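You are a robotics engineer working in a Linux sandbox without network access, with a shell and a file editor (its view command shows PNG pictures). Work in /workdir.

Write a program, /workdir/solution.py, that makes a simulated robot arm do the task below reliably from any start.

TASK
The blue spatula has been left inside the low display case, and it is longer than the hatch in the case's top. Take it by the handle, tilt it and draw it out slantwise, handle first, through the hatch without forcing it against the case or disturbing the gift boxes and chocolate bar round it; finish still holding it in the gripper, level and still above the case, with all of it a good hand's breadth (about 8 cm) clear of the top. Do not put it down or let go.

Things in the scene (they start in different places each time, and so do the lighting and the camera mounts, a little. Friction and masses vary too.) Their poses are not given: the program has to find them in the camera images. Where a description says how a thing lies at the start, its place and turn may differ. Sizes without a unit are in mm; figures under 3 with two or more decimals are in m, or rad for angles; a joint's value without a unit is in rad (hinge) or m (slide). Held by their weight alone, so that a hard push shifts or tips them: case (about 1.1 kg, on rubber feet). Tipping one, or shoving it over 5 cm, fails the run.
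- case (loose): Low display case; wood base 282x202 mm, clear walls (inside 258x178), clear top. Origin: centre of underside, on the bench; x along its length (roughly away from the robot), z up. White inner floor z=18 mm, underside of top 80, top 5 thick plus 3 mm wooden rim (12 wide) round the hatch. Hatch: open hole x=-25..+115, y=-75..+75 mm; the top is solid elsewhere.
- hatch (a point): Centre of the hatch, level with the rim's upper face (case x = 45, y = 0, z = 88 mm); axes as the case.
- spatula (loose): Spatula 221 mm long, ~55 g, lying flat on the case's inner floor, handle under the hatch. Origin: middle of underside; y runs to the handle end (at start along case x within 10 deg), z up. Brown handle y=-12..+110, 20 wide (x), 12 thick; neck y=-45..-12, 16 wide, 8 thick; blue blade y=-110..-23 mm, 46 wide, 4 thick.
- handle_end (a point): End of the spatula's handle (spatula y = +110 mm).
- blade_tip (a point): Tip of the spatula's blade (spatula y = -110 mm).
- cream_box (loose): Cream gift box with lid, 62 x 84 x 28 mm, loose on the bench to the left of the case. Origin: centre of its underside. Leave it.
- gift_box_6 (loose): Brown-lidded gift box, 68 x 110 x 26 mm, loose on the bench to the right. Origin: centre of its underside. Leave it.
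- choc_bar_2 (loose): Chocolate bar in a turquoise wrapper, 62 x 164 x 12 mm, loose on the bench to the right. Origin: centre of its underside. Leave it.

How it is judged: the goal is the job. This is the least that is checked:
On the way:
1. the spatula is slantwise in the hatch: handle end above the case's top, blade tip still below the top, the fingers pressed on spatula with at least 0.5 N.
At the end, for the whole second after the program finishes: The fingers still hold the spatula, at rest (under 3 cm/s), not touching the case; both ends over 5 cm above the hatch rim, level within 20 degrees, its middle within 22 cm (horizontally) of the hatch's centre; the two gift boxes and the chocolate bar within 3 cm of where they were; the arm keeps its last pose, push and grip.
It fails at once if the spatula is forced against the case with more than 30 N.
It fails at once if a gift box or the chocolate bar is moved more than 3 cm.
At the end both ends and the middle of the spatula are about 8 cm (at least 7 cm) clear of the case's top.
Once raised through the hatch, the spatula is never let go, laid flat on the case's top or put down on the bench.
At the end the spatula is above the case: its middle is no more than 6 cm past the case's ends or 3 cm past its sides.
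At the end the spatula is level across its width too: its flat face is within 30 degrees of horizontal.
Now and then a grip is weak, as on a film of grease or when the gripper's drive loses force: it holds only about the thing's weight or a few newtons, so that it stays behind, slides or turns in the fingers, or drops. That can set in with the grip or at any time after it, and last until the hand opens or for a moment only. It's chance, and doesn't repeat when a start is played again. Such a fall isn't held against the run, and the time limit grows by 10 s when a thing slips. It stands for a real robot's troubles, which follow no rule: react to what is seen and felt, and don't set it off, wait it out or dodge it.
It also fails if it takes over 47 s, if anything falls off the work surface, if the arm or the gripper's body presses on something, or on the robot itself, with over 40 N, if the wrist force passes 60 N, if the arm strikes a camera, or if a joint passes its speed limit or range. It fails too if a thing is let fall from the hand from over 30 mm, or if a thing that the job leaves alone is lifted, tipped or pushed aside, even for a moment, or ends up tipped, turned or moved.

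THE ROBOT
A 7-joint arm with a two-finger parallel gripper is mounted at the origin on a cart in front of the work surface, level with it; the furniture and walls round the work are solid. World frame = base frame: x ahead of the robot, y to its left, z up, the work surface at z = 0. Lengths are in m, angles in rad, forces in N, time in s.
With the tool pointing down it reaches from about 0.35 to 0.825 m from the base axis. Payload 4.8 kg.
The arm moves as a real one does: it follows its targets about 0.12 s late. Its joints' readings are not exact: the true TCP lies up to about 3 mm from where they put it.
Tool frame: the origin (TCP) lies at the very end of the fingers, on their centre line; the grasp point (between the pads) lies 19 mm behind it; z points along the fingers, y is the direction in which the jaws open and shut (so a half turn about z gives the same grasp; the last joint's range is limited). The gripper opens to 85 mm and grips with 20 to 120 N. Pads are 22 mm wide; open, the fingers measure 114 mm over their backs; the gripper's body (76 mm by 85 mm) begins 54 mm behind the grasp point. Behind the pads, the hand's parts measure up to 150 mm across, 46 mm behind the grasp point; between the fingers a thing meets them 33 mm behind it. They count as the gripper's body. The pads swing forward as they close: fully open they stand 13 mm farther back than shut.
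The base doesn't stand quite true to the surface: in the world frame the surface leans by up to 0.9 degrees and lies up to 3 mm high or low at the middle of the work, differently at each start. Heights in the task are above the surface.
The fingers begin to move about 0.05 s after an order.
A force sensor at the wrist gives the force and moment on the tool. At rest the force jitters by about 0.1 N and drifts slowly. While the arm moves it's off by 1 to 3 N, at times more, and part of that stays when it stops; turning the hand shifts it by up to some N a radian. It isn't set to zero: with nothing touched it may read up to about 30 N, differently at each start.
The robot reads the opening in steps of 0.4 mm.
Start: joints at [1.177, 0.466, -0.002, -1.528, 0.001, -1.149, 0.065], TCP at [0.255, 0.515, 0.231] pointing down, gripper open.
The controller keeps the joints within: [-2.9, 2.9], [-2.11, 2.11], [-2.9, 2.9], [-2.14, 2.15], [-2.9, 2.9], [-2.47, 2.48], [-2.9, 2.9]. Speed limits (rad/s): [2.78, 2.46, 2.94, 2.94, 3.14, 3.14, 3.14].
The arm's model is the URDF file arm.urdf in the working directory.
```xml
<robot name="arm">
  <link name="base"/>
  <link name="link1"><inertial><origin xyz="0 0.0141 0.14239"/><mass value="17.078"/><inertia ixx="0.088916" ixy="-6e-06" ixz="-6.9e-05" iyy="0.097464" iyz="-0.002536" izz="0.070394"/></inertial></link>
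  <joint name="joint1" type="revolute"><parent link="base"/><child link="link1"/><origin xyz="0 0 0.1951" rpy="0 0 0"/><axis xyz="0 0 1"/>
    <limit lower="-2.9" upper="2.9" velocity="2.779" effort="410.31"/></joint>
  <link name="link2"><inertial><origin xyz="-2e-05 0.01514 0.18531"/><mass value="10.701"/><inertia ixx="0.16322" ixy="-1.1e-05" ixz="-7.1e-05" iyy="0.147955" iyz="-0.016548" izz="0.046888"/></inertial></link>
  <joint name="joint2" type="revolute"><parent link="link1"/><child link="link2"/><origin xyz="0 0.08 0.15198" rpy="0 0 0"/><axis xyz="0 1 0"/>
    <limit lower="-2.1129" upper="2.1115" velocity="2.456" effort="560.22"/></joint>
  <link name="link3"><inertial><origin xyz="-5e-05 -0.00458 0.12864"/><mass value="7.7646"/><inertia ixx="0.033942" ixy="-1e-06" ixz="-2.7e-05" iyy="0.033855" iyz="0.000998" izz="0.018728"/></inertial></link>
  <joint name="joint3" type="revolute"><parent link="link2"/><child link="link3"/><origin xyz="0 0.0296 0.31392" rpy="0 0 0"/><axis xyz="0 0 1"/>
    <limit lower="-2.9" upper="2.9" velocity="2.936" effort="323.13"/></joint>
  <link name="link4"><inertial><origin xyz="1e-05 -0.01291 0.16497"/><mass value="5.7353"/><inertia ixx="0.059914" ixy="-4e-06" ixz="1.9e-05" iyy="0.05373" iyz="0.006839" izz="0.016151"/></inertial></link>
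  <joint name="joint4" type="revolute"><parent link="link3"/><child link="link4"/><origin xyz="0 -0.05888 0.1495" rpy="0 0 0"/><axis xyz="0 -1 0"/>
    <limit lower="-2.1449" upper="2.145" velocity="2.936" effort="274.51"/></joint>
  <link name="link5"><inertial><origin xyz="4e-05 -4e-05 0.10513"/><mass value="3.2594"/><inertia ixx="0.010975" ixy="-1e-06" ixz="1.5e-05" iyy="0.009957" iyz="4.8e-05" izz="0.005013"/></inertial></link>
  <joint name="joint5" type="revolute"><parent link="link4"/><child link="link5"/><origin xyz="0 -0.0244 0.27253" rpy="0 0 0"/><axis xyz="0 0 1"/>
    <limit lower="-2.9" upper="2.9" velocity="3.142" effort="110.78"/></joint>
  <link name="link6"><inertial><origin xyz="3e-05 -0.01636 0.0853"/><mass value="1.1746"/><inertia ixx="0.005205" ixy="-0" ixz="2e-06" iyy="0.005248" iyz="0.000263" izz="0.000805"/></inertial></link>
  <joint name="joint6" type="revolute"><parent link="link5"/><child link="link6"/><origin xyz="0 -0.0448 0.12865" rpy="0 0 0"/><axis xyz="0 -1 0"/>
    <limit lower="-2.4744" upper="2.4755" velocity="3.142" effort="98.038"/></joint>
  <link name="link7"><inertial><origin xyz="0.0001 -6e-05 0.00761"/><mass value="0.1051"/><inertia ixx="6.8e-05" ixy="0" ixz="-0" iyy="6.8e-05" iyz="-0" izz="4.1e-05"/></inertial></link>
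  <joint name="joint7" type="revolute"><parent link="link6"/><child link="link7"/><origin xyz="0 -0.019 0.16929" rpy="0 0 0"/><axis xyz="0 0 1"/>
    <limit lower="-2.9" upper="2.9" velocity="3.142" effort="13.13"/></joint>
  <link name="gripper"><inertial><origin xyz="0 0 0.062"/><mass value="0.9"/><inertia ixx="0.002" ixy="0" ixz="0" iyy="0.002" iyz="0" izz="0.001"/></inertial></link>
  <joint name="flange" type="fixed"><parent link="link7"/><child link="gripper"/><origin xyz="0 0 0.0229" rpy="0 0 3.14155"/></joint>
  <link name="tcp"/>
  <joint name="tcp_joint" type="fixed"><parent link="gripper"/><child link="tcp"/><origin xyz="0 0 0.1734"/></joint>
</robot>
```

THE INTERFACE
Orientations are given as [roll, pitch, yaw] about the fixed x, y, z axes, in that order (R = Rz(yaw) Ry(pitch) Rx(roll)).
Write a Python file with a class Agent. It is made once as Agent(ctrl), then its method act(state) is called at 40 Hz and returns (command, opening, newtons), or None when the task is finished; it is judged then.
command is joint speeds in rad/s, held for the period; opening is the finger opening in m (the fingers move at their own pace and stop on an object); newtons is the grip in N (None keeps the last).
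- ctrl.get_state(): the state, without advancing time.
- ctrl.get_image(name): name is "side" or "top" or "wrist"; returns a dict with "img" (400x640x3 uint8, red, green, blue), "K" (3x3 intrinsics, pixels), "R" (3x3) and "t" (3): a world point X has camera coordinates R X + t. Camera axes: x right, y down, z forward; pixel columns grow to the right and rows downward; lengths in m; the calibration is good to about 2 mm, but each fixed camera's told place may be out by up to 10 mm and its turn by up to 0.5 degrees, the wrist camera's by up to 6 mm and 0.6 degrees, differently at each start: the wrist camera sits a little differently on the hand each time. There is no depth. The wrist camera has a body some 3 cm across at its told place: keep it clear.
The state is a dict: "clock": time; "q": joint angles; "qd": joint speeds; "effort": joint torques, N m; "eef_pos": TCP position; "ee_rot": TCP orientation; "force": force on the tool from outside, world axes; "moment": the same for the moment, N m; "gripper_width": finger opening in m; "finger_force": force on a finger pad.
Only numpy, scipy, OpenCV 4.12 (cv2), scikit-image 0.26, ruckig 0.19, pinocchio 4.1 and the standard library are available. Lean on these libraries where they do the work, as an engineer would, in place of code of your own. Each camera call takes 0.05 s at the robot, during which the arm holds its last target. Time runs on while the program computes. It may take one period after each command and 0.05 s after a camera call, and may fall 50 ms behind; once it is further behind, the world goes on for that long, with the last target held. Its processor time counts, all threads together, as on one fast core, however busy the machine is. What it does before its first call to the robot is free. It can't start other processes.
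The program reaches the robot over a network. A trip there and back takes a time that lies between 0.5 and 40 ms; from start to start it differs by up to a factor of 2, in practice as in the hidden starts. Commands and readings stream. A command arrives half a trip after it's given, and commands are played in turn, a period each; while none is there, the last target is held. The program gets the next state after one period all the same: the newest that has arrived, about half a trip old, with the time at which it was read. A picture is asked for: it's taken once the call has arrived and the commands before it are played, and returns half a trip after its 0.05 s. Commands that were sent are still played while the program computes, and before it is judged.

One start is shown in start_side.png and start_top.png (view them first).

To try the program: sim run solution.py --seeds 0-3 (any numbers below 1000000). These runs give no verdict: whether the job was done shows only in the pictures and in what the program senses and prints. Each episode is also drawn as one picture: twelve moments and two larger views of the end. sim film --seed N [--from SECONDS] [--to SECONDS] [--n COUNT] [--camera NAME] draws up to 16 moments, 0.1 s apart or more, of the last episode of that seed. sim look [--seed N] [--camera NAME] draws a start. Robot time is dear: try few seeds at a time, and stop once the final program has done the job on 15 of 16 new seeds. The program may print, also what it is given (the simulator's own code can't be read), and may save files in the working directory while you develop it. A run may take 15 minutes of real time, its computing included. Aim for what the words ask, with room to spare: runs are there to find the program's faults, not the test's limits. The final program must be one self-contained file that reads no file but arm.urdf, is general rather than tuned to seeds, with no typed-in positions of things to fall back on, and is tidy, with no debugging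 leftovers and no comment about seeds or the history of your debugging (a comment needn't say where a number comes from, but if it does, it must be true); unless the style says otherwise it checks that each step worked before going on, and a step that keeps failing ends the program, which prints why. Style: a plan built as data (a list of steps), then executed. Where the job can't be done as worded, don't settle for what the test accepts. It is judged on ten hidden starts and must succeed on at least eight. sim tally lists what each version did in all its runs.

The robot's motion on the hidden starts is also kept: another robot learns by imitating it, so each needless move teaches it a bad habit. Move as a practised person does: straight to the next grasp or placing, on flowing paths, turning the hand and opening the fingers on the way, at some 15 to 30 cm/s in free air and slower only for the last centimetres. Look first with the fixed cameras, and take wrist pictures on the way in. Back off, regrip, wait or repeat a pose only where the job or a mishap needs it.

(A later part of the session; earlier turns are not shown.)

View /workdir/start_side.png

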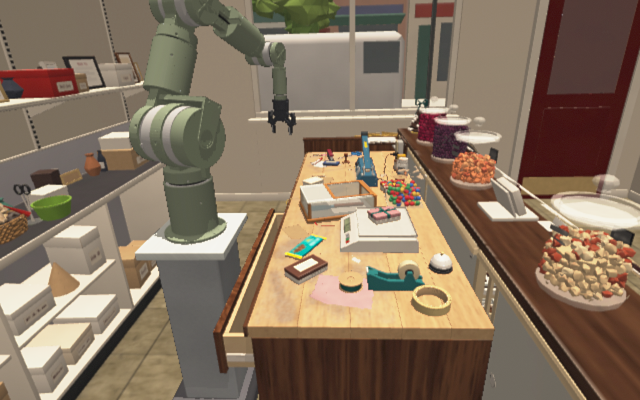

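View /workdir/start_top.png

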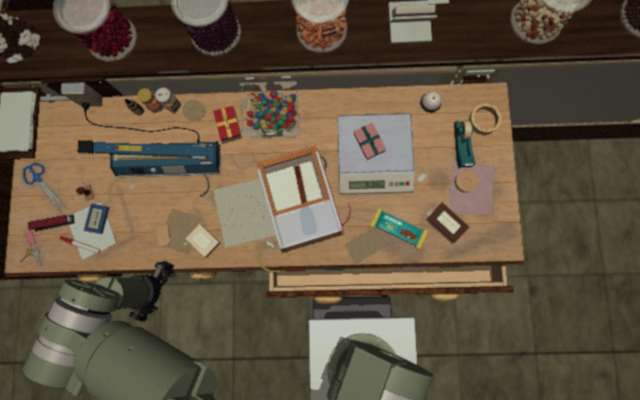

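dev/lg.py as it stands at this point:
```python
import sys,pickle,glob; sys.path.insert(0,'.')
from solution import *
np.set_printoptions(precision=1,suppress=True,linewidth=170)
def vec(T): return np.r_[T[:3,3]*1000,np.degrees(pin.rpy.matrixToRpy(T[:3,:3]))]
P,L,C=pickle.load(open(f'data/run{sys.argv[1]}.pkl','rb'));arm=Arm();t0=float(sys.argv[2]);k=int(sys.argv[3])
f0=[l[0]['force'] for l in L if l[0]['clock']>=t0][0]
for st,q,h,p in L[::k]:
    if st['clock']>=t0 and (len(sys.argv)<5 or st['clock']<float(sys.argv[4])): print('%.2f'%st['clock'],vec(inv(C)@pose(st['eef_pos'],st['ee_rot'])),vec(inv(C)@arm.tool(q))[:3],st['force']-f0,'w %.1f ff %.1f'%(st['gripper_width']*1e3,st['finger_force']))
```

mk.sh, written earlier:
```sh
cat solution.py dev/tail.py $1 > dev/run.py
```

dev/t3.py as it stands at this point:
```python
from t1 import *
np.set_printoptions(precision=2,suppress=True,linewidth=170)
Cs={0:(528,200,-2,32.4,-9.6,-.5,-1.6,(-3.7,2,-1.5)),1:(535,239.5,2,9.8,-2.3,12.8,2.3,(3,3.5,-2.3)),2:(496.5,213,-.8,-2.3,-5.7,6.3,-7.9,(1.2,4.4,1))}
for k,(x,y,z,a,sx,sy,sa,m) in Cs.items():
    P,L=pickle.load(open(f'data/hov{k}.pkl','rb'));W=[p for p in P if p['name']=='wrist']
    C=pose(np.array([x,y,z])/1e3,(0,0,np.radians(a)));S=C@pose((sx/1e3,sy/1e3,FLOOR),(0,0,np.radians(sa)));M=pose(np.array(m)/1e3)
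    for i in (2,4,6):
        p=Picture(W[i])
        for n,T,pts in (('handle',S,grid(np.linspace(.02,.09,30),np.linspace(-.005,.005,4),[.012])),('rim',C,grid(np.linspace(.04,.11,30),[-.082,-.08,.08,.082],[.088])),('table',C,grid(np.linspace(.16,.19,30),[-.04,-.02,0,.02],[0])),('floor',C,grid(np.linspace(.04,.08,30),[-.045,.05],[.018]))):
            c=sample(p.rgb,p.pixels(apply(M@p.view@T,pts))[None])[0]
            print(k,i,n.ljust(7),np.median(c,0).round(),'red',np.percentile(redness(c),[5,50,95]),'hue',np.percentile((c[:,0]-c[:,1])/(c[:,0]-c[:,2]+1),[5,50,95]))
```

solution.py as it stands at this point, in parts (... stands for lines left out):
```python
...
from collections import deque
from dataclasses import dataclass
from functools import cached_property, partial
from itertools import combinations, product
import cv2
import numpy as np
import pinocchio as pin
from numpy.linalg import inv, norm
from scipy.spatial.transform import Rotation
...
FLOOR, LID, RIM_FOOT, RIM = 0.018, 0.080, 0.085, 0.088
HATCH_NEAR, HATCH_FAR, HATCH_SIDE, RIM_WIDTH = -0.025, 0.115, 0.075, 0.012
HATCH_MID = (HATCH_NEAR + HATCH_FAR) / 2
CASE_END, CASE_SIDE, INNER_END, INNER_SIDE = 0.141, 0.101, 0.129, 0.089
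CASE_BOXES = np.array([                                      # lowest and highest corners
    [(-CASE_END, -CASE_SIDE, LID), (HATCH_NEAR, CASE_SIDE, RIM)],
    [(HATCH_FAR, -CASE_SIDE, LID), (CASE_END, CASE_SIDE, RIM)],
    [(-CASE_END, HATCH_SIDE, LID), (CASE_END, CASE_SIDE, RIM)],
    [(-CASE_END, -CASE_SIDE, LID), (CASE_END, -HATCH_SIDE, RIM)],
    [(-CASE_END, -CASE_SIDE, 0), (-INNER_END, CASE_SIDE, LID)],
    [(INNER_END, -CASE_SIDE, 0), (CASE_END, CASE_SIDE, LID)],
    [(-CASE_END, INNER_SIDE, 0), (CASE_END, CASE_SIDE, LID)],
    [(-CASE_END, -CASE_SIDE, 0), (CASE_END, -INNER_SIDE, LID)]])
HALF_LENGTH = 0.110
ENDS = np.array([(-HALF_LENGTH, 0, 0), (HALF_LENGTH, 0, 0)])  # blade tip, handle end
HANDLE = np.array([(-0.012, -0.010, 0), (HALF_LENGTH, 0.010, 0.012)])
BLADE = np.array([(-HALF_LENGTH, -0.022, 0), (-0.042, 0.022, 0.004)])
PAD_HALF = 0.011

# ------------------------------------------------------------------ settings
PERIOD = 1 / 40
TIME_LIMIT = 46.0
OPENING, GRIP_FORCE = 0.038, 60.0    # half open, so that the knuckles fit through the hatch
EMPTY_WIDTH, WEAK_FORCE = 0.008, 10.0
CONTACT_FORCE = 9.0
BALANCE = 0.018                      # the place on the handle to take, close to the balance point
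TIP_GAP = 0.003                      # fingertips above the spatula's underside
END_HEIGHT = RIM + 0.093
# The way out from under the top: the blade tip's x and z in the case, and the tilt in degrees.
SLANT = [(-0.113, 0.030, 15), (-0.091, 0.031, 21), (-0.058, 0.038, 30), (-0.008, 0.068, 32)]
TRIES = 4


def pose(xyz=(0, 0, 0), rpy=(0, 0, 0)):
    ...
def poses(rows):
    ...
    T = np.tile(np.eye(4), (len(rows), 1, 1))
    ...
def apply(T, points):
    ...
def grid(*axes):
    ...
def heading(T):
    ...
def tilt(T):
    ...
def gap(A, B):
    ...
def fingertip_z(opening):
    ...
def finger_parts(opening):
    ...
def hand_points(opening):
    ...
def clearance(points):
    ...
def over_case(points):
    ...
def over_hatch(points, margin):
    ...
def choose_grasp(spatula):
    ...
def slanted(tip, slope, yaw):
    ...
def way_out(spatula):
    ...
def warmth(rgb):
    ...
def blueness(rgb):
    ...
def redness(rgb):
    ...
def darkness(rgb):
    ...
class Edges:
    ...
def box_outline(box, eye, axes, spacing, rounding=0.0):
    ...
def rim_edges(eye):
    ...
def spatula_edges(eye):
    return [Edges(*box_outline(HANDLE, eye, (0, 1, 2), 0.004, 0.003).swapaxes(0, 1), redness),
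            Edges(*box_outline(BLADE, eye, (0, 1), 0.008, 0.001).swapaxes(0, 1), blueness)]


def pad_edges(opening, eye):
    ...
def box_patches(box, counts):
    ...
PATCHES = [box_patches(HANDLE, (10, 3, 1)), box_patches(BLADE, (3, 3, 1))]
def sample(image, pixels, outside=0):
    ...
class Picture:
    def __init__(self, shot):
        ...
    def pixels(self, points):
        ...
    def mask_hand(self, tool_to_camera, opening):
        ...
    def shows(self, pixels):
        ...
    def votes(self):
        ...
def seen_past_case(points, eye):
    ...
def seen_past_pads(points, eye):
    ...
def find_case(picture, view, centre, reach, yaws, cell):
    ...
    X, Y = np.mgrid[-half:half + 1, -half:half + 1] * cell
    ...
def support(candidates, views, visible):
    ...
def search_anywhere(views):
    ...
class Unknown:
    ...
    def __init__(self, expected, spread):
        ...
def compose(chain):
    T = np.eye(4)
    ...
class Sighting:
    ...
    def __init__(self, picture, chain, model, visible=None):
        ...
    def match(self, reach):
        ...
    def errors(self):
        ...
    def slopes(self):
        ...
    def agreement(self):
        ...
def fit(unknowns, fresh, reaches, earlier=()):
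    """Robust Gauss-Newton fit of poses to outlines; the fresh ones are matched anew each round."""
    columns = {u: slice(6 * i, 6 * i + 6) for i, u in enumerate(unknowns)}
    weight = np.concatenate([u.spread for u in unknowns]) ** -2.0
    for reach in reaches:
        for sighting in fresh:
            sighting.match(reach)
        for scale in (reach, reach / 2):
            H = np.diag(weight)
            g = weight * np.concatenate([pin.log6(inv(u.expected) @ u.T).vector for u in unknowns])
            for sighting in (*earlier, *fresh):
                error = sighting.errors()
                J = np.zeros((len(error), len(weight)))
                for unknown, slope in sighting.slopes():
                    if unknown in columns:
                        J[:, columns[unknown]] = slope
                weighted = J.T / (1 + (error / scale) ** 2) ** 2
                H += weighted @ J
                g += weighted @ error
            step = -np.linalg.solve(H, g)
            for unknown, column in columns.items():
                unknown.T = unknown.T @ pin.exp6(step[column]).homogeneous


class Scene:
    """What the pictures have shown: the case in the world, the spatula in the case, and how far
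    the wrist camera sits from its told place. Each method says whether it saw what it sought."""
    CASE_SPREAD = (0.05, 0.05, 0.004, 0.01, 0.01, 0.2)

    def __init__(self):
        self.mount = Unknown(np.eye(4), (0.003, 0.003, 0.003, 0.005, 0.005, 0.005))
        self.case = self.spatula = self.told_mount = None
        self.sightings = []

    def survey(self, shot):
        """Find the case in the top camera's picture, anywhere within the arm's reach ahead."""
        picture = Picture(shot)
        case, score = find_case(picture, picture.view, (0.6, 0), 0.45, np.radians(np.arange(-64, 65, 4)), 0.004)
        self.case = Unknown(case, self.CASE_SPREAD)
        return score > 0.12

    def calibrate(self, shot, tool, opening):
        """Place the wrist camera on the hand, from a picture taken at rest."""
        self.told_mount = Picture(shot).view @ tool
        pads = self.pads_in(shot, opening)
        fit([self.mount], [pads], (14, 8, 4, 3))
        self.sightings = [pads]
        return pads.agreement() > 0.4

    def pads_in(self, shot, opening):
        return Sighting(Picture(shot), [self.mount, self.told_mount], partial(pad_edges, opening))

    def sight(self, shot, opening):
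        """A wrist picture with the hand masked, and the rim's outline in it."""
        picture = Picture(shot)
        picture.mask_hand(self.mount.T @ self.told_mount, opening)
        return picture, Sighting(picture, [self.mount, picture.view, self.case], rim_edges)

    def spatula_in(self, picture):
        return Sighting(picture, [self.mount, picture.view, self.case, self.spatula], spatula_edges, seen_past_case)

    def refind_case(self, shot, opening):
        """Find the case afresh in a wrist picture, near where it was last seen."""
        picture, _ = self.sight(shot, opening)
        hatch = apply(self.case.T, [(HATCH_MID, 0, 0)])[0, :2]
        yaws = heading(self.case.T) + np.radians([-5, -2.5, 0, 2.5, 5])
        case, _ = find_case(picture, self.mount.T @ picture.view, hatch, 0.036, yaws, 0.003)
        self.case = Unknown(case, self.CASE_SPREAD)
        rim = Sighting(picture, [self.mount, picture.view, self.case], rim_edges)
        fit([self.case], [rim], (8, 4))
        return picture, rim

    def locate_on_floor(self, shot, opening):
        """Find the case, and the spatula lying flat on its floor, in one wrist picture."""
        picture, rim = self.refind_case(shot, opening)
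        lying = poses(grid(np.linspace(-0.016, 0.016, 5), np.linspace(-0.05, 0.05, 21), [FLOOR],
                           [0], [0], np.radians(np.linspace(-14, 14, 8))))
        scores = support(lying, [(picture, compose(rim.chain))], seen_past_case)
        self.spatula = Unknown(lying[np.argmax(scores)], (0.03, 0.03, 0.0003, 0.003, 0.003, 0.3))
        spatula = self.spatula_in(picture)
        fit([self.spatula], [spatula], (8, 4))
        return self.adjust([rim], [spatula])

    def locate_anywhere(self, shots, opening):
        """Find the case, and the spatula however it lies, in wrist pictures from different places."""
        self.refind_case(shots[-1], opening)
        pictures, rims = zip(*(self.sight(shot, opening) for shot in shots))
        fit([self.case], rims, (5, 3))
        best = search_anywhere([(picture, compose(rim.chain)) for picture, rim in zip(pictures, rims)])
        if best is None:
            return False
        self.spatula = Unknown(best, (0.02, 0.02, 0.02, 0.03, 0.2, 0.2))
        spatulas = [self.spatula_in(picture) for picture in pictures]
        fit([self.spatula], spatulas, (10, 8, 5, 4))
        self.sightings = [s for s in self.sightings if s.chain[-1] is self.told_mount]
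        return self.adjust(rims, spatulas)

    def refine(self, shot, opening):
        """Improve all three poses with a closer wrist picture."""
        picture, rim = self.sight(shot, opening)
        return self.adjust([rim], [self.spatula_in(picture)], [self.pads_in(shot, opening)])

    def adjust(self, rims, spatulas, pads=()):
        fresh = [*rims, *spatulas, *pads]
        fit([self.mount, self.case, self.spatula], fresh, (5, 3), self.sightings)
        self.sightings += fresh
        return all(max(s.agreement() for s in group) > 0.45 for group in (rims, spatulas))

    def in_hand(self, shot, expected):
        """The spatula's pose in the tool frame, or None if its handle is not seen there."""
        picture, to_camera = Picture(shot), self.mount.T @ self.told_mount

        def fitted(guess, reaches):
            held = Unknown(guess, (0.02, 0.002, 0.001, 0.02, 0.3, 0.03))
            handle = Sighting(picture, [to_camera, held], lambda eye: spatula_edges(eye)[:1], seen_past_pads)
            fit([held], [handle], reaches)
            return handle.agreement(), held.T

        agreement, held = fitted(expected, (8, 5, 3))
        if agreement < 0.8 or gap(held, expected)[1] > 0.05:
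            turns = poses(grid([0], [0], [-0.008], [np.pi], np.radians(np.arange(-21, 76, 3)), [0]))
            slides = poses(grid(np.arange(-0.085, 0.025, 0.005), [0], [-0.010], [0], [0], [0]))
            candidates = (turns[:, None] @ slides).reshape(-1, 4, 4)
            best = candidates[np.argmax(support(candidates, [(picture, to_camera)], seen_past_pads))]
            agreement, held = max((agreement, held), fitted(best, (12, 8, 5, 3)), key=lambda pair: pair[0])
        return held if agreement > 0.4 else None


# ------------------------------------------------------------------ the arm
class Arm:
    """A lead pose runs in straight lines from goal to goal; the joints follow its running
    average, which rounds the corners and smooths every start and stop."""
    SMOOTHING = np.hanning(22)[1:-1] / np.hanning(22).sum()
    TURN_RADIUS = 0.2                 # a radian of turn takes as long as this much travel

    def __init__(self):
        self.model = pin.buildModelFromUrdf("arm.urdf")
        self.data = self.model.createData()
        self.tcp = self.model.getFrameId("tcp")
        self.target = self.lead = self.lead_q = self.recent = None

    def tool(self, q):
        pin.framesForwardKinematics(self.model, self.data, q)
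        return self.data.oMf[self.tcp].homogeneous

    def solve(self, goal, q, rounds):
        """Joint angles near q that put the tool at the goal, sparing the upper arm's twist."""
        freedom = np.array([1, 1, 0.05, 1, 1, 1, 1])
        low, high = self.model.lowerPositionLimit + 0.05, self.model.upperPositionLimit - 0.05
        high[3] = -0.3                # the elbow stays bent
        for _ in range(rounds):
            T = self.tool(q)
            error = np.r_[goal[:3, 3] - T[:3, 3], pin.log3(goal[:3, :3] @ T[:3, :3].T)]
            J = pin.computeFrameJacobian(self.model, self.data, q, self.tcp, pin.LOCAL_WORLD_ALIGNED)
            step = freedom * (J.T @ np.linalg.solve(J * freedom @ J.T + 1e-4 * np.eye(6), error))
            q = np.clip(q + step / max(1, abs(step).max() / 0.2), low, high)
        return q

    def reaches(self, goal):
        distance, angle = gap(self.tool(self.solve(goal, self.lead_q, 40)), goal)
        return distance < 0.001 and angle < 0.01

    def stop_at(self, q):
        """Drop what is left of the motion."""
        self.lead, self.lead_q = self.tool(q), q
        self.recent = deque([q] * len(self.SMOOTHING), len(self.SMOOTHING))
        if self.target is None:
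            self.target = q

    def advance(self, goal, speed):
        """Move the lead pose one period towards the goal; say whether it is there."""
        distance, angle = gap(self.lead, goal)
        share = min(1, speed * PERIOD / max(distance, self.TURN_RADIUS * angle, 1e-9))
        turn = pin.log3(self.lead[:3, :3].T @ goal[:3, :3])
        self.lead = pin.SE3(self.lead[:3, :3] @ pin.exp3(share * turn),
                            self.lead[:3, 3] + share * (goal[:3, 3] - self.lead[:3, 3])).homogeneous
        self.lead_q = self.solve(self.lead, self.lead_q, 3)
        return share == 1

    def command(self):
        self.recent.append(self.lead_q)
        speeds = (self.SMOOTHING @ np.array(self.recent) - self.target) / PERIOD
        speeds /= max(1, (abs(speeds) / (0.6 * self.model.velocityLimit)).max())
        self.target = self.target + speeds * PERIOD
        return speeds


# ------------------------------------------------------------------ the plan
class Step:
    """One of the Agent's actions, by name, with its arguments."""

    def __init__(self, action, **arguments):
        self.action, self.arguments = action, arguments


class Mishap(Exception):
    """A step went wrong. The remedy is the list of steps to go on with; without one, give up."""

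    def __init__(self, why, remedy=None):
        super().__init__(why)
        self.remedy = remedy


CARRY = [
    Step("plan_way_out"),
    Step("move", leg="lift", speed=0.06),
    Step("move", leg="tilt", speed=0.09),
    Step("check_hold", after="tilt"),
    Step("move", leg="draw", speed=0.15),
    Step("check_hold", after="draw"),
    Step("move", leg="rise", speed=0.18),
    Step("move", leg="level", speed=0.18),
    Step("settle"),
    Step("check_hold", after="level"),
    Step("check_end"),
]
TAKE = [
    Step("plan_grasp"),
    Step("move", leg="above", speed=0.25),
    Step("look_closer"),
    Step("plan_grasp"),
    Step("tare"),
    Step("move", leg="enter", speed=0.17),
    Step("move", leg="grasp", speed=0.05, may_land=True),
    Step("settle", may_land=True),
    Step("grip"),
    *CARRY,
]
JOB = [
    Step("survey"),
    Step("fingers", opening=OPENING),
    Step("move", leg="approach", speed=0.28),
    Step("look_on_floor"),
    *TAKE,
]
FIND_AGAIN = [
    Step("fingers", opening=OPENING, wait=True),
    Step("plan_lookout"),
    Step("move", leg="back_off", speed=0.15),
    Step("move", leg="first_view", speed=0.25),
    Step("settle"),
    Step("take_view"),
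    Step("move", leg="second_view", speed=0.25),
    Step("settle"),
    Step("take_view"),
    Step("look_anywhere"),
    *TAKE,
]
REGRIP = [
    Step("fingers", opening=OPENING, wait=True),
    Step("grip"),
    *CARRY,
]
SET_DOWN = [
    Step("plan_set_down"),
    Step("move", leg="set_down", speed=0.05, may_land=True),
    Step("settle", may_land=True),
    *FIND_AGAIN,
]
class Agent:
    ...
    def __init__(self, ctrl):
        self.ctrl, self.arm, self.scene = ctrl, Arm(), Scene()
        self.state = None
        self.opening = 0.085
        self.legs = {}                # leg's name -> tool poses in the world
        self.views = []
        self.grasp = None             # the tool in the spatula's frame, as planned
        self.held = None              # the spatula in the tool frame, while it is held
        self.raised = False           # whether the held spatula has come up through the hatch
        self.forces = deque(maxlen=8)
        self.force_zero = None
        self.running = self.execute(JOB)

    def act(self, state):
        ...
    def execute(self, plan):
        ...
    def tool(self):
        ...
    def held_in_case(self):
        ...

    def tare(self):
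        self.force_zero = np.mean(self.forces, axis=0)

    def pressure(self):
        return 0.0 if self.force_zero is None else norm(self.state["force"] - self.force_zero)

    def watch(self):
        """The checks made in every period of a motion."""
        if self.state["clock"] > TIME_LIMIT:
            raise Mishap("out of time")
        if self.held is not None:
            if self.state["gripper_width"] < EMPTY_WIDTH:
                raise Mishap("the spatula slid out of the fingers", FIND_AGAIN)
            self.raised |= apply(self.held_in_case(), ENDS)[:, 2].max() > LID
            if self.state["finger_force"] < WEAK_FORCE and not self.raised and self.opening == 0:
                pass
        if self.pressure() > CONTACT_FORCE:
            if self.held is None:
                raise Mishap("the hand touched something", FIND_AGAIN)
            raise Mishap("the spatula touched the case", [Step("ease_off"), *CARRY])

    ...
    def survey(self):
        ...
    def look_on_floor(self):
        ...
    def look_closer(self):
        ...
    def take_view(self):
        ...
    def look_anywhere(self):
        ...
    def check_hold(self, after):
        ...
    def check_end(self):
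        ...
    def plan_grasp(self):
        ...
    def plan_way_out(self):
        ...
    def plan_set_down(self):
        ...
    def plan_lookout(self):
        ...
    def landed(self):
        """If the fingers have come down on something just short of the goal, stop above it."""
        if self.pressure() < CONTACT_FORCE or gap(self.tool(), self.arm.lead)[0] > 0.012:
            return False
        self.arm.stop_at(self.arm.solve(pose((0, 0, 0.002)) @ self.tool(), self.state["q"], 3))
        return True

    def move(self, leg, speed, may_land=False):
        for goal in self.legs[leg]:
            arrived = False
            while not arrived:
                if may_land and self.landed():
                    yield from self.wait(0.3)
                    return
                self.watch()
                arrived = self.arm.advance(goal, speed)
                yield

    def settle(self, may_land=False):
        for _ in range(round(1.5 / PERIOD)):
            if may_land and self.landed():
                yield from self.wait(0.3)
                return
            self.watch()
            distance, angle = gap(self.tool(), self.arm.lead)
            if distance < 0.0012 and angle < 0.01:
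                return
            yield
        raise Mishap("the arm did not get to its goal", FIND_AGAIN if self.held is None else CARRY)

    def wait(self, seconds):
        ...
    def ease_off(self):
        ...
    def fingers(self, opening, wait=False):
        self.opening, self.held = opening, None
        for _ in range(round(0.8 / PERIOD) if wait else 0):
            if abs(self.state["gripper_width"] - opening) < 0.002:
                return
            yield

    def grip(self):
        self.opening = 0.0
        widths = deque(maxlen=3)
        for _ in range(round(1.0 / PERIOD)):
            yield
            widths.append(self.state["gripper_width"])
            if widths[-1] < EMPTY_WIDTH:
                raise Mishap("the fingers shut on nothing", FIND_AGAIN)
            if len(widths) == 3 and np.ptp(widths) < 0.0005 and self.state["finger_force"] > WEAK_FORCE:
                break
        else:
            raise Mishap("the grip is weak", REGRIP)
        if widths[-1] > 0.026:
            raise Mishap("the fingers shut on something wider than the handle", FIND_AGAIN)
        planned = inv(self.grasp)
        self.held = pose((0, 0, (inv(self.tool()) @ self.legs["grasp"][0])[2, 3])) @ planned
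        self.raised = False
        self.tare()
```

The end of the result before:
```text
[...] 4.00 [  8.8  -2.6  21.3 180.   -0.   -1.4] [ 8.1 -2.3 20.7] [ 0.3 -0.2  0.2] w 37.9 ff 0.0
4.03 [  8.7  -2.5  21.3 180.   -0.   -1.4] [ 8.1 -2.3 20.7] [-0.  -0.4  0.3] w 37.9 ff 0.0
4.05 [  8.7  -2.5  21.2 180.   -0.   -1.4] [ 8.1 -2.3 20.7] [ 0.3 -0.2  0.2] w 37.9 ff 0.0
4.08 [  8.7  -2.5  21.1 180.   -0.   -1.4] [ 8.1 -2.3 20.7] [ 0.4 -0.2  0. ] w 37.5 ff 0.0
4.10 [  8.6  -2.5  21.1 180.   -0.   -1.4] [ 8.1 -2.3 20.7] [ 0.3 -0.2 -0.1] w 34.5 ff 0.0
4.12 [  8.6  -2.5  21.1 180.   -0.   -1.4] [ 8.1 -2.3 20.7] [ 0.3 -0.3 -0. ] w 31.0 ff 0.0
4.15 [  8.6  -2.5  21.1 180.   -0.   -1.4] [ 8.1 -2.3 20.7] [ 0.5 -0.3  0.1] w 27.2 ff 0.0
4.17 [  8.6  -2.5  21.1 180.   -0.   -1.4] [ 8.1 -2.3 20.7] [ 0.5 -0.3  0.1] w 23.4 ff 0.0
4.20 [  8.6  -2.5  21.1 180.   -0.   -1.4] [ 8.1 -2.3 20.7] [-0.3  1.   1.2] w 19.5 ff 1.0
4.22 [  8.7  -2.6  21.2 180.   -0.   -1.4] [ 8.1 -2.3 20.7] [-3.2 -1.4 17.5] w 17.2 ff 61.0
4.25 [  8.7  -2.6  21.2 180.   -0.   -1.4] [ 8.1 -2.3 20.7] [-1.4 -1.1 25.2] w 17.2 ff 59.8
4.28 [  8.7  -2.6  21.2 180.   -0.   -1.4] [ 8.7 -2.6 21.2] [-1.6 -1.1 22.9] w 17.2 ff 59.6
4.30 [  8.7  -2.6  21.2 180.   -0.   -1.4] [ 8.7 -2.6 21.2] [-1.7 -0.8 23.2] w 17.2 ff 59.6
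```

```bash
cd /workdir; python3 - <<'E'
s=open('solution.py').read()
s=s.replace("0.038, 60.0 ","0.038, 20.0 ").replace("EMPTY_WIDTH, WEAK_FORCE = 0.008, 10.0","EMPTY_WIDTH, WEAK_FORCE = 0.008, 8.0")
s=s.replace('''        self.raised = False
        self.tare()
''','''        self.raised = False
''').replace('''    def grip(self):
        self.opening = 0.0
''','''    def grip(self):
        self.tare()
        self.opening = 0.0
''')
s=s.replace("if distance < 0.0012 and angle < 0.01:","if distance < 0.003 and angle < 0.015 and abs(self.state[\"qd\"]).max() < 0.04:")
s=s.replace("def watch(self):","def watch(self, limit=CONTACT_FORCE):").replace('''        if self.pressure() > CONTACT_FORCE:
            if self.held''','''        if self.pressure() > limit:
            if self.held''')
s=s.replace("def move(self, leg, speed, may_land=False):","def move(self, leg, speed, may_land=False, limit=CONTACT_FORCE):").replace('''                self.watch()
                arrived''','''                self.watch(limit)
                arrived''')
s=s.replace('leg="lift", speed=0.06)','leg="lift", speed=0.06, limit=18)').replace('leg="tilt", speed=0.09)','leg="tilt", speed=0.09, limit=18)')
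open('solution.py','w').write(s)
E
sh dev/mk.sh dev/stop1.py; sim run dev/run.py --seeds 1 | tee /tmp/o; python3 dev/lg.py $(grep -o 'tag [0-9]*' /tmp/o | cut -d' ' -f2) 2.9 2
```

```text
seed 1: ran (5.76 s)
  peaks (forces smoothed over 0.04 s; joint_speed as a share of its limit): {'wrist_N': 10.87, 'joint_speed': 0.18}
  printed:
     1.42 locate_on_floor True M [-4.0, 1.4, -1.4, -0.1, -0.1, -0.2] C [527.3, 198.4, -1.4, -0.4, 0.2, 32.3] S [-9.8, -2.1, 17.9, 0.0, 0.0, -1.1] [1.0, 0.87, 0.9] 0.060
     1.96 refine True M [-4.6, 1.0, -1.5, -0.2, 0.1, -0.2] C [526.7, 200.1, -1.4, 0.1, -0.0, 32.2] S [-9.9, -1.8, 17.7, -0.0, 0.1, -1.4] [0.96, 0.85, 0.94, 1.0] 0.028
     4.30 in_hand [-0.6, -0.4, -0.3, 0.2, 6.5, 1.0] ff 7 w 0.0188 0.036
    4.3 s, check_hold: the spatula slipped in the fingers; giving up
    tag 171986108 max pressure 12.0 grasp [18.0, 0.0, 3.0, 180.0, -0.0, 0.0]
seed 1 drawn, picture: /workdir/pics/film_15_1.png
1 run
2.90 [  8.   -3.5  44.3 179.9   0.1  -1.4] [ 8.1 -2.3 27.6] [0. 0. 0.] w 37.9 ff 0.0
2.95 [  7.6  -3.4  37.8 179.9   0.2  -1.5] [ 8.1 -2.3 25.2] [-0.5 -0.7  0.1] w 37.9 ff 0.0
3.00 [  7.1  -3.3  32.4 179.9   0.2  -1.5] [ 8.1 -2.3 23.4] [-0.3 -0.7 -0.3] w 37.9 ff 0.0
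3.05 [  6.9  -3.2  28.3 179.9   0.3  -1.5] [ 8.1 -2.3 22.1] [ 0.4 -1.1 -0.6] w 37.9 ff 0.0
3.10 [  7.   -3.2  25.4 179.9   0.3  -1.5] [ 8.1 -2.3 21.3] [ 0.2 -0.4 -0.3] w 37.9 ff 0.0
3.15 [  7.3  -3.3  23.7 179.9   0.2  -1.5] [ 8.1 -2.3 20.9] [ 0.7 -0.2  0.3] w 37.9 ff 0.0
3.20 [  7.8  -3.3  22.8 179.9   0.1  -1.5] [ 8.1 -2.3 20.7] [ 0.9 -0.3 -0.2] w 37.9 ff 0.0
3.25 [  8.4  -3.4  22.6 179.9   0.   -1.5] [ 8.1 -2.3 20.7] [ 0.9 -0.1 -0.2] w 37.9 ff 0.0
3.30 [  8.8  -3.4  22.6 179.9  -0.1  -1.5] [ 8.1 -2.3 20.7] [ 0.3 -0.5  0.3] w 37.9 ff 0.0
3.35 [  9.   -3.5  22.5 179.9  -0.1  -1.5] [ 8.1 -2.3 20.7] [ 0.2 -0.7  0.3] w 37.5 ff 0.0
3.40 [  9.1  -3.5  22.5 179.9  -0.1  -1.5] [ 8.1 -2.3 20.7] [ 0.4 -0.3  0.6] w 31.0 ff 0.0
3.45 [  9.1  -3.5  22.5 179.9  -0.1  -1.5] [ 8.1 -2.3 20.7] [ 0.3 -0.1  0.3] w 23.4 ff 0.0
3.50 [  9.2  -3.5  22.6 179.9  -0.1  -1.5] [ 8.1 -2.3 20.7] [-0.7 -0.5  8.7] w 18.4 ff 21.6
3.55 [  9.2  -3.5  22.6 179.9  -0.1  -1.5] [ 8.1 -2.3 20.7] [-0.1 -0.5 11.1] w 18.4 ff 21.9
3.60 [  9.2  -3.5  22.5 179.9  -0.1  -1.5] [ 8.1 -2.3 20.8] [-0.2 -0.6 11. ] w 18.4 ff 21.9
3.65 [  9.2  -3.5  22.5 179.9  -0.1  -1.5] [ 8.1 -2.3 21. ] [-0.3 -0.5 11. ] w 18.4 ff 21.9
3.70 [  9.2  -3.5  22.6 179.9  -0.1  -1.5] [ 8.1 -2.3 21.6] [-0.2 -0.6 11.1] w 18.4 ff 21.9
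3.75 [  9.2  -3.5  22.6 179.9  -0.1  -1.5] [ 8.1 -2.3 22.7] [-0.1 -0.5 11. ] w 18.4 ff 21.9
3.80 [  9.2  -3.5  22.6 179.9  -0.1  -1.5] [ 8.1 -2.3 24.3] [-0.1 -0.5 11. ] w 18.4 ff 21.9
3.85 [  9.1  -3.5  22.5 179.9  -0.1  -1.5] [ 8.1 -2.3 26.6] [ 0.5 -0.1  0.1] w 18.4 ff 20.8
3.90 [  9.1  -3.5  22.5 179.9  -0.1  -1.5] [ 8.2 -2.2 29.2] [ 0.3 -0.1 -0.3] w 18.8 ff 8.4
3.95 [  8.8  -3.4  22.5 179.9  -0.1  -1.5] [ 8.3 -2.2 32.2] [ 0.7 -0.2 -0. ] w 18.8 ff 8.5
4.00 [  7.5  -3.2  22.7 179.9  -0.   -1.4] [ 8.4 -2.2 35.3] [ 0.5 -0.2 -0.9] w 18.8 ff 8.3
4.05 [  6.8  -2.6  23.7 180.   -0.2  -1.4] [ 8.5 -2.1 38.5] [ 0.4  0.1 -0.8] w 18.8 ff 8.3
4.10 [   7.1   -2.3   25.7 -180.    -0.8   -1.4] [ 8.7 -2.1 41.7] [ 0.3 -0.2 -1.1] w 18.8 ff 8.0
4.15 [   7.6   -2.2   28.8 -180.    -1.7   -1.4] [ 8.8 -2.1 45. ] [ 0.9 -0.6 -0.4] w 18.8 ff 7.9
4.20 [   8.1   -2.1   32.8 -180.    -2.7   -1.4] [ 8.9 -2.  48.3] [ 0.3 -0.8 -0.5] w 18.8 ff 7.7
4.25 [   8.7   -2.    37.2 -180.    -3.9   -1.4] [ 9.  -2.  51.5] [ 0.5 -1.2 -0.9] w 18.8 ff 7.6
4.30 [   9.2   -1.8   41.7 -180.    -5.3   -1.4] [ 9.1 -2.  53.1] [ 1.2 -0.3 -0.6] w 18.8 ff 7.5
```

```bash
cd /workdir; cat > dev/sh.py <<'E'
import sys,pickle; sys.path.insert(0,'.')
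from solution import *
def draw(pic,T,z=2,col=(0,255,0),im=None):
    if im is None: im=cv2.resize((255*(pic.rgb/255)**.7).astype(np.uint8),None,fx=z,fy=z,interpolation=cv2.INTER_CUBIC)
    if T is not None:
      for e in spatula_edges(inv(T)[:3,3]):
        for p in pic.pixels(apply(T,e.points)): cv2.circle(im,tuple(((p+.5)*z-.5).round().astype(int).tolist()),1,col,-1)
    return im
if __name__=='__main__':
  o=[]
  for tag in sys.argv[1:]:
    P,L,C=pickle.load(open(f'data/run{tag}.pkl','rb'))
    for p in P:
        if p['held'] is None: continue
        sc=Scene();sc.mount.T=p['mount'];sc.told_mount=p['told'];pic=Picture(p);V=p['mount']@p['told']
        h=sc.in_hand(p,p['held']);im=draw(pic,V@p['held']);im=draw(pic,None if h is None else V@h,col=(255,0,255),im=im)
        o.append(im[:,400:880])
  while len(o)%4 and len(o)>4:o.append(o[0]*0)
  cv2.imwrite('pics/w.png',np.vstack([np.hstack(o[i:i+4]) for i in range(0,len(o),4)])[...,::-1])
E
python3 dev/sh.py 171986108; sim film --seed 1 --from 3.3 --to 5.5 --n 12 --camera wrist
```

View /workdir/pics/w.png

```text
picture: /workdir/pics/part_0_1.png
```

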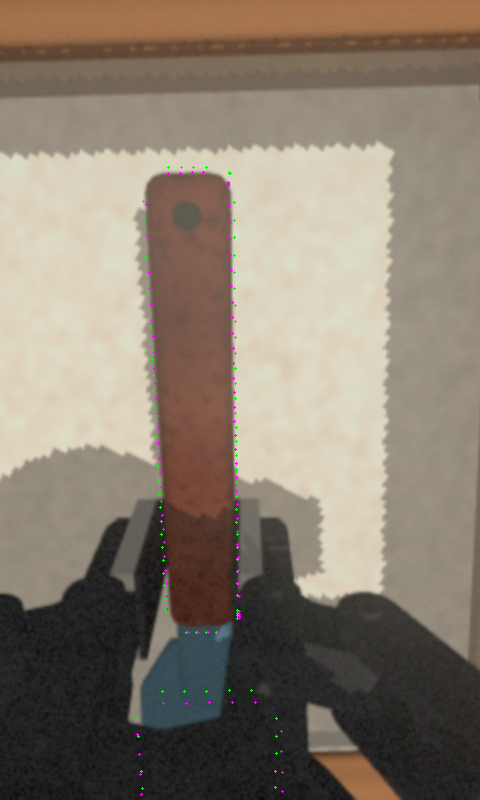

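View /workdir/pics/part_0_1.png

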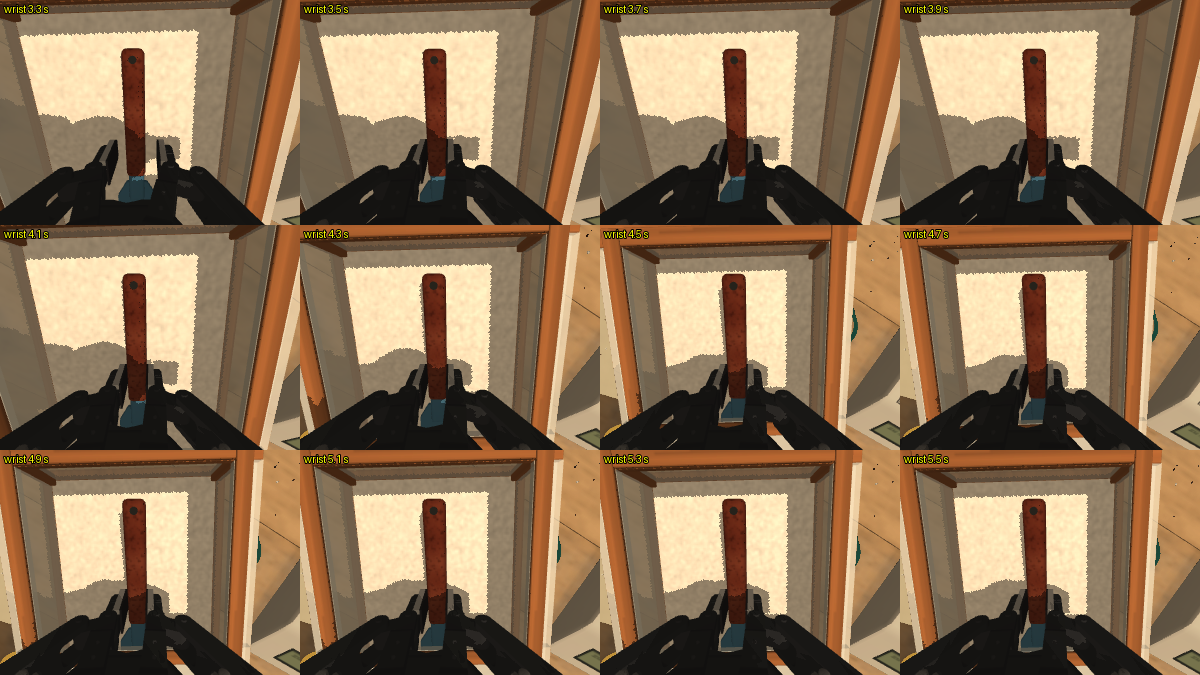

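```bash
cd /workdir; cat > dev/t5.py <<'E'
import sys,pickle; sys.path.insert(0,'.')
from solution import *
np.set_printoptions(precision=2,suppress=True,linewidth=170)
def rep(s):
    s.match(4);T=compose(s.chain);e=s.errors()*apply(T,s.points)[:,2]/291*1e3;p=s.points
    side=abs(p[:,1])>.0085
    print('  half-width excess by x:',[round(float(np.mean([np.median(e[m&(p[:,1]*sg>0)]) for sg in (1,-1)])),2) for x in (0,.02,.04,.06,.08) for m in [side&(p[:,0]>x)&(p[:,0]<x+.025)&(abs(p[:,1])<.012)] if (m&(p[:,1]>0)).any() and (m&(p[:,1]<0)).any()],
      'end',e[(p[:,0]>.107)&~side],'start',e[(abs(p[:,0]+.011)<.003)&~side],'blade',np.median(e[abs(p[:,1])>.02]) if (abs(p[:,1])>.02).any() else '')
for k in range(3):
    P,L=pickle.load(open(f'data/hov{k}.pkl','rb'));W=[p for p in P if p['name']=='wrist']
    sc=Scene();sc.survey([p for p in P if p['name']=='top'][0]);sc.calibrate(W[0],pose(W[0]['st']['eef_pos'],W[0]['st']['ee_rot']),.0854)
    sc.locate_on_floor(W[2],.0421);sc.refine(W[4],.0421);sc.refine(W[6],.0421)
    for s in sc.sightings:
        if s.model is spatula_edges: rep(s)
P,L,C=pickle.load(open('data/run171986108.pkl','rb'));p=P[-1]
rep(Sighting(Picture(p),[p['mount']@p['told'],p['held']],spatula_edges));print(p['held'])
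E
python3 dev/t5.py
```

```text
  half-width excess by x: [1.43, 1.28, 1.22, 1.29, 1.29] end [ 0.15 -0.23  0.06 -0.27  0.62  0.52  0.42  0.33] start [0.91 0.78 0.82 0.86] blade 
  half-width excess by x: [0.36, 0.38, 0.33, 0.62, 0.5] end [0.2  0.23 0.24 0.33] start [0.86 0.77 0.81 0.94] blade -0.019996042771472617
  half-width excess by x: [0.43, 0.61, 0.6, 0.55] end [0.37 0.42 0.32 0.42] start [0.63 0.67 0.63 0.79] blade -0.4401959514273708
  half-width excess by x: [1.15, 1.19, 1.22, 1.2, 1.24] end [0.48 0.38 0.42 0.55] start [0.65 0.65 0.46 0.39 1.7  1.26 1.27 1.33] blade 
  half-width excess by x: [0.71, 0.73, 0.69, 0.42, 0.37] end [] start [0.11 0.06 0.11 0.04] blade 0.690666819622126
  half-width excess by x: [0.74, 0.71, 0.77, 0.64, 0.57] end [] start [-0.13 -0.22 -0.05 -0.1 ] blade 0.3478450768852396
  half-width excess by x: [1.35, 1.28, 1.36, 1.44, 1.46] end [0.23 0.18 0.2  0.22] start [1.15 1.09 1.12 1.07 2.14 1.92 1.74 1.41] blade 
  half-width excess by x: [0.51, 0.58, 0.56, 0.58, 0.59] end [0.57 0.67 0.44] start [0.42 0.55 0.73 0.83] blade 0.479387733255059
  half-width excess by x: [0.59, 0.62, 0.6, 0.64, 0.6] end [] start [0.23 0.23 0.15 0.3 ] blade 0.35908455541810785
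  half-width excess by x: [1.32, 0.74, 0.66, 0.62, 0.55] end [1.05 1.04 1.13 1.12] start [1.79 1.83 1.68 1.79] blade 0.42713003749235257
[[ 1.    0.    0.   -0.02]
 [ 0.   -1.    0.   -0.  ]
 [ 0.   -0.   -1.    0.  ]
 [ 0.    0.    0.    1.  ]]
```

```bash
cd /workdir; python3 - <<'E'
s=open('solution.py').read()
s=s.replace("HANDLE = np.array([(-0.012, -0.010, 0), (HALF_LENGTH, 0.010, 0.012)])","HANDLE = np.array([(-0.0113, -0.0094, 0), (0.1096, 0.0094, 0.012)])   # as they look in pictures")
s=s.replace("0.004, 0.003).swap","0.004, 0.0048).swap").replace("-0.022, 0), (-0.042, 0.022,","-0.0217, 0), (-0.042, 0.0217,")
open('solution.py','w').write(s)
E
python3 dev/t5.py
cat > dev/probe.py <<'E'
TRIES=0
i=[s.action for s in JOB].index('grip')
JOB=JOB[:i]+[Step('probe'),Step('grip'),Step('test')]
class Agent(Agent):
    def probe(s):
        yield from s.wait(.2); s.tare(); g=s.arm.lead@pose((0,0,.012))
        while s.pressure()<2.5 and not s.arm.advance(g,.008): yield
        z=(inv(s.scene.case.T)@s.tool())[2,3]-fingertip_z(s.state['gripper_width'])
        print('floor touched at tip z %.1f'%(z*1e3),s.pressure())
        s.arm.stop_at(s.arm.solve(pose((0,0,.003))@s.tool(),s.state['q'],3)); yield from s.wait(1.2)
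        print('tcp z %.1f'%((inv(s.scene.case.T)@s.tool())[2,3]*1e3))
    def test(s):
        global GRIP_FORCE
        def say(n): print(n,'ff %.1f w %.1f'%(s.state['finger_force'],s.state['gripper_width']*1e3),np.round(s.state['force']-s.force_zero,2),np.round(np.mean([l[0]['moment'] for l in s.log[-12:]],0)-m0,4))
        m0=np.mean([l[0]['moment'] for l in s.log[-25:-12]],0)
        say('gripped'); s.scene.in_hand(s.ctrl.get_image('wrist'),s.held); g=pose((0,0,.02))@s.arm.lead
        while not s.arm.advance(g,.06): yield
        yield from s.wait(.9); say('lifted'); s.scene.in_hand(s.ctrl.get_image('wrist'),s.held)
        for GRIP_FORCE in (40,70):
            yield from s.wait(.5); say(GRIP_FORCE)
        s.scene.in_hand(s.ctrl.get_image('wrist'),s.held)
E
sh dev/mk.sh dev/probe.py; sim run dev/run.py --seeds 2-4
```

```text
  half-width excess by x: [0.3, 0.33, 0.17, 0.36, 0.32] end [-0.25 -0.38 -0.01 -0.03 -0.    0.   -0.31 -0.31] start [-0.33 -0.37 -0.35 -0.32  0.52  0.57 -0.05  0.13] blade 
  half-width excess by x: [-0.14, -0.16, -0.16, -0.09, -0.09] end [-0.02  0.03  0.05  0.01] start [-0.27 -0.34 -0.31 -0.23] blade 0.5193211799971412
  half-width excess by x: [-0.04, -0.0, 0.01, 0.0] end [ 0.01  0.02 -0.08  0.03] start [-0.3  -0.3  -0.36 -0.23] blade 0.20849242169693022
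  half-width excess by x: [0.12, 0.13, 0.15, 0.18, 0.13] end [-0.55 -0.39 -0.5  -0.33 -0.63 -0.65 -0.61 -0.58] start [0.26 0.25 0.18 0.03 0.08 0.09 0.1  0.11] blade 
  half-width excess by x: [0.1, 0.09, 0.09, -0.0, -0.19] end [] start [-0.27 -0.28 -0.19 -0.39] blade 0.4534626275202873
  half-width excess by x: [0.13, 0.11, 0.05, -0.03, -0.06] end [] start [-0.67 -0.77 -0.54 -0.71] blade -0.062255153071380076
  half-width excess by x: [0.24, 0.26, 0.32, 0.41, 0.64] end [-0.35 -0.36  0.04 -0.33  0.18  0.13 -0.22 -0.25] start [0.09 0.06 0.08 0.08 0.06 0.06 0.06 0.06] blade 
  half-width excess by x: [-0.04, 0.08, 0.07, 0.09, 0.1] end [0.16 0.27 0.16 0.11] start [-0.34 -0.29 -0.22 -0.26] blade 0.46185781245157903
  half-width excess by x: [0.08, 0.05, 0.06, 0.09, 0.06] end [] start [-0.32 -0.38 -0.42 -0.41] blade 0.2597223045981253
  half-width excess by x: [0.62, 0.02, -0.08, -0.12, -0.16] end [0.52 0.4  0.59 0.59 0.59 0.61 0.63 0.63] start [0.47 0.5  0.35 0.39] blade 0.7779487593308207
[[ 1.    0.    0.   -0.02]
 [ 0.   -1.    0.   -0.  ]
 [ 0.   -0.   -1.    0.  ]
 [ 0.    0.    0.    1.  ]]
seed 2: ran (6.97 s, 0.07 s of it while the program computed)
  peaks (forces smoothed over 0.04 s; joint_speed as a share of its limit): {'wrist_N': 38.85, 'joint_speed': 0.18}
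  printed:
     1.39 locate_on_floor True M [0.6, 3.0, 0.7, -0.1, 0.1, 0.2] C [494.3, 211.1, -1.3, -0.3, -0.1, -2.5] S [-5.7, 5.9, 18.1, 0.0, -0.0, -8.1] [1.0, 0.97, 1.0] 0.414
     1.93 refine True M [0.3, 1.7, 1.2, -0.6, 0.3, 0.4] C [495.8, 214.0, 0.2, 0.4, -0.3, -2.4] S [-5.4, 5.3, 18.1, 0.0, -0.0, -8.1] [1.0, 0.97, 0.99, 1.0] 0.209
    floor touched at tip z 18.5 4.2203108351349545
    tcp z 17.0
    5.6 s, grip: the fingers shut on something wider than the handle; giving up
    tag 318675999 max pressure 27.6 grasp [18.0, 0.0, 3.0, 180.0, -0.0, 0.0]
seed 3: ran (6.92 s, 0.06 s of it while the program computed)
  peaks (forces smoothed over 0.04 s; joint_speed as a share of its limit): {'wrist_N': 36.42, 'joint_speed': 0.17}
  printed:
     1.32 locate_on_floor True M [-0.0, -0.6, -4.1, -0.0, 0.1, -0.1] C [522.8, 261.1, -3.1, -0.7, -0.2, 17.1] S [-10.3, -0.8, 18.1, 0.0, -0.0, -6.2] [1.0, 0.87, 1.0] 0.757
     1.84 refine True M [0.5, -1.2, -3.8, -0.3, -0.1, -0.0] C [524.1, 262.7, -1.8, -0.3, -0.7, 17.4] S [-10.7, -1.4, 18.1, -0.0, -0.0, -6.3] [1.0, 0.84, 1.0, 1.0] 0.095
    floor touched at tip z 18.6 12.985973489921554
    tcp z 17.2
    5.6 s, grip: the fingers shut on something wider than the handle; giving up
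    tag 318585324 max pressure 30.1 grasp [18.0, 0.0, 3.0, 180.0, -0.0, 0.0]
seed 4: ran (7.15 s, 0.06 s of it while the program computed)
  peaks (forces smoothed over 0.04 s; joint_speed as a share of its limit): {'wrist_N': 43.31, 'joint_speed': 0.18}
  printed:
     1.44 locate_on_floor True M [-0.2, -3.2, 2.6, 0.0, -0.0, -0.4] C [527.1, 211.8, 2.3, -0.2, 0.3, -2.7] S [-16.3, -2.4, 18.0, 0.0, 0.0, -5.7] [1.0, 0.82, 0.92] 0.203
     1.99 refine True M [0.1, -3.4, 2.7, -0.0, -0.1, -0.3] C [527.5, 211.8, 2.7, -0.2, 0.2, -2.7] S [-16.8, -2.3, 18.1, -0.0, -0.0, -5.8] [0.92, 0.98, 0.83, 1.0] 0.416
    floor touched at tip z 17.8 2.547638925097122
    tcp z 16.3
    5.8 s, grip: the fingers shut on something wider than the handle; giving up
    tag 318702622 max pressure 30.3 grasp [24.0, 0.0, 3.0, 180.0, -0.0, 0.0]
seed 2 drawn, picture: /workdir/pics/film_18_2.png
seed 3 drawn, picture: /workdir/pics/film_18_3.png
seed 4 drawn, picture: /workdir/pics/film_18_4.png
3 run
```

```bash
cd /workdir; sed -i 's/^TIP_GAP = 0.003 /TIP_GAP = 0.002 /; s/np.linspace(-0.016, 0.016, 5)/np.linspace(-0.02, 0.015, 6)/' solution.py; sed -i "s/Step('probe'),//" dev/probe.py; sh dev/mk.sh dev/probe.py; sim run dev/run.py --seeds 2-4
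```

```text
seed 2: ran (7.28 s)
  peaks (forces smoothed over 0.04 s; joint_speed as a share of its limit): {'wrist_N': 9.61, 'joint_speed': 0.18}
  printed:
     1.39 locate_on_floor True M [0.6, 3.0, 0.7, -0.1, 0.1, 0.2] C [494.3, 211.1, -1.3, -0.3, -0.1, -2.5] S [-5.6, 5.9, 18.1, 0.0, -0.0, -8.1] [1.0, 0.97, 1.0] 0.084
     1.86 refine True M [0.4, 1.6, 1.2, -0.6, 0.3, 0.4] C [495.9, 214.0, 0.3, 0.4, -0.3, -2.4] S [-5.4, 5.3, 18.1, 0.0, -0.1, -8.2] [1.0, 0.97, 0.99, 1.0] 0.020
    gripped ff 22.1 w 18.4 [-1.51 -0.02  9.76] [-0.0055  0.0463  0.0042]
     3.45 in_hand [-4.3, -0.2, 0.1, -0.0, -0.1, 0.2] ff 22 w 0.0184 0.068
    lifted ff 21.0 w 18.4 [ 0.22  0.51 -0.3 ] [-0.0055 -0.0038 -0.0058]
     4.77 in_hand [-4.2, -0.2, 0.0, 0.0, -0.0, 0.3] ff 21 w 0.0184 0.064
    40 ff 44.0 w 17.6 [-0.24  0.33 -0.41] [-0.0049 -0.0112 -0.0009]
    70 ff 72.0 w 16.5 [-0.16  0.11 -0.12] [-0.0039 -0.0158 -0.0051]
     5.87 in_hand [-4.2, -0.1, -0.0, 0.0, -0.2, 0.2] ff 72 w 0.0165 0.012
    5.9 s: done, the spatula is held level above the case
    tag 435040409 max pressure 10.5 grasp [18.0, 0.0, 2.0, 180.0, -0.0, 0.0]
seed 3: ran (7.21 s)
  peaks (forces smoothed over 0.04 s; joint_speed as a share of its limit): {'wrist_N': 10.17, 'joint_speed': 0.17}
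  printed:
     1.32 locate_on_floor True M [-0.0, -0.6, -4.1, -0.0, 0.1, -0.1] C [522.8, 261.1, -3.1, -0.7, -0.2, 17.1] S [-10.3, -0.8, 18.1, 0.0, -0.0, -6.2] [1.0, 0.86, 1.0] 0.072
     1.78 refine True M [0.4, -1.2, -3.9, -0.2, -0.1, -0.0] C [523.9, 262.7, -1.9, -0.3, -0.7, 17.4] S [-10.7, -1.4, 18.1, -0.0, -0.0, -6.2] [1.0, 0.85, 1.0, 1.0] 0.192
    gripped ff 22.0 w 18.4 [-0.98 -0.08 10.75] [0.007  0.0399 0.001 ]
     3.38 in_hand [-1.7, 0.1, -0.0, 0.1, -0.5, -0.0] ff 22 w 0.0184 0.004
    lifted ff 20.9 w 18.4 [0.31 0.43 0.33] [-0.001   0.0043  0.0056]
     4.69 in_hand [-1.7, 0.1, -0.1, 0.1, -0.7, -0.1] ff 21 w 0.0184 0.007
    40 ff 44.3 w 17.6 [ 0.28  0.29 -0.05] [ 0.0027 -0.0077  0.0044]
    70 ff 72.5 w 16.5 [0.34 0.27 0.15] [0.006  0.0001 0.0007]
     5.79 in_hand [-1.7, 0.1, -0.1, 0.0, -0.7, -0.1] ff 72 w 0.0165 0.012
    5.8 s: done, the spatula is held level above the case
    tag 435041660 max pressure 11.5 grasp [18.0, 0.0, 2.0, 180.0, -0.0, 0.0]
seed 4: ran (7.33 s)
  peaks (forces smoothed over 0.04 s; joint_speed as a share of its limit): {'wrist_N': 11.3, 'joint_speed': 0.18}
  printed:
     1.44 locate_on_floor True M [-0.2, -3.2, 2.6, 0.0, 0.0, -0.4] C [527.1, 211.8, 2.2, -0.2, 0.3, -2.7] S [-16.3, -2.4, 18.0, 0.0, 0.0, -5.8] [1.0, 0.82, 0.92] 0.063
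     1.93 refine True M [0.1, -3.3, 2.7, -0.0, -0.1, -0.3] C [527.5, 211.8, 2.6, -0.2, 0.2, -2.7] S [-16.9, -2.2, 18.1, -0.0, -0.0, -5.8] [0.9, 0.98, 0.84, 1.0] 0.072
    gripped ff 22.0 w 18.4 [-0.81  0.42 11.59] [ 0.0311  0.0381 -0.0051]
     3.50 in_hand [-3.0, -0.0, -0.0, 0.0, 0.7, -0.1] ff 22 w 0.0184 0.008
    lifted ff 20.7 w 18.4 [ 0.38 -0.29  0.04] [-0.0105 -0.0075  0.0046]
     4.82 in_hand [-2.8, -0.1, 0.0, 0.0, 0.7, -0.0] ff 21 w 0.0184 0.036
    40 ff 43.9 w 17.6 [ 0.33  0.18 -0.2 ] [-0.0027 -0.0196 -0.0021]
    70 ff 71.9 w 16.5 [ 0.13 -0.17 -0.42] [-0.002  -0.0179  0.0018]
     5.92 in_hand [-3.1, -0.0, 0.0, -0.0, 0.8, -0.1] ff 72 w 0.0165 0.012
    5.9 s: done, the spatula is held level above the case
    tag 435041615 max pressure 12.4 grasp [24.0, 0.0, 2.0, 180.0, -0.0, 0.0]
seed 2 drawn, picture: /workdir/pics/film_21_2.png
seed 3 drawn, picture: /workdir/pics/film_21_3.png
seed 4 drawn, picture: /workdir/pics/film_21_4.png
3 run
```

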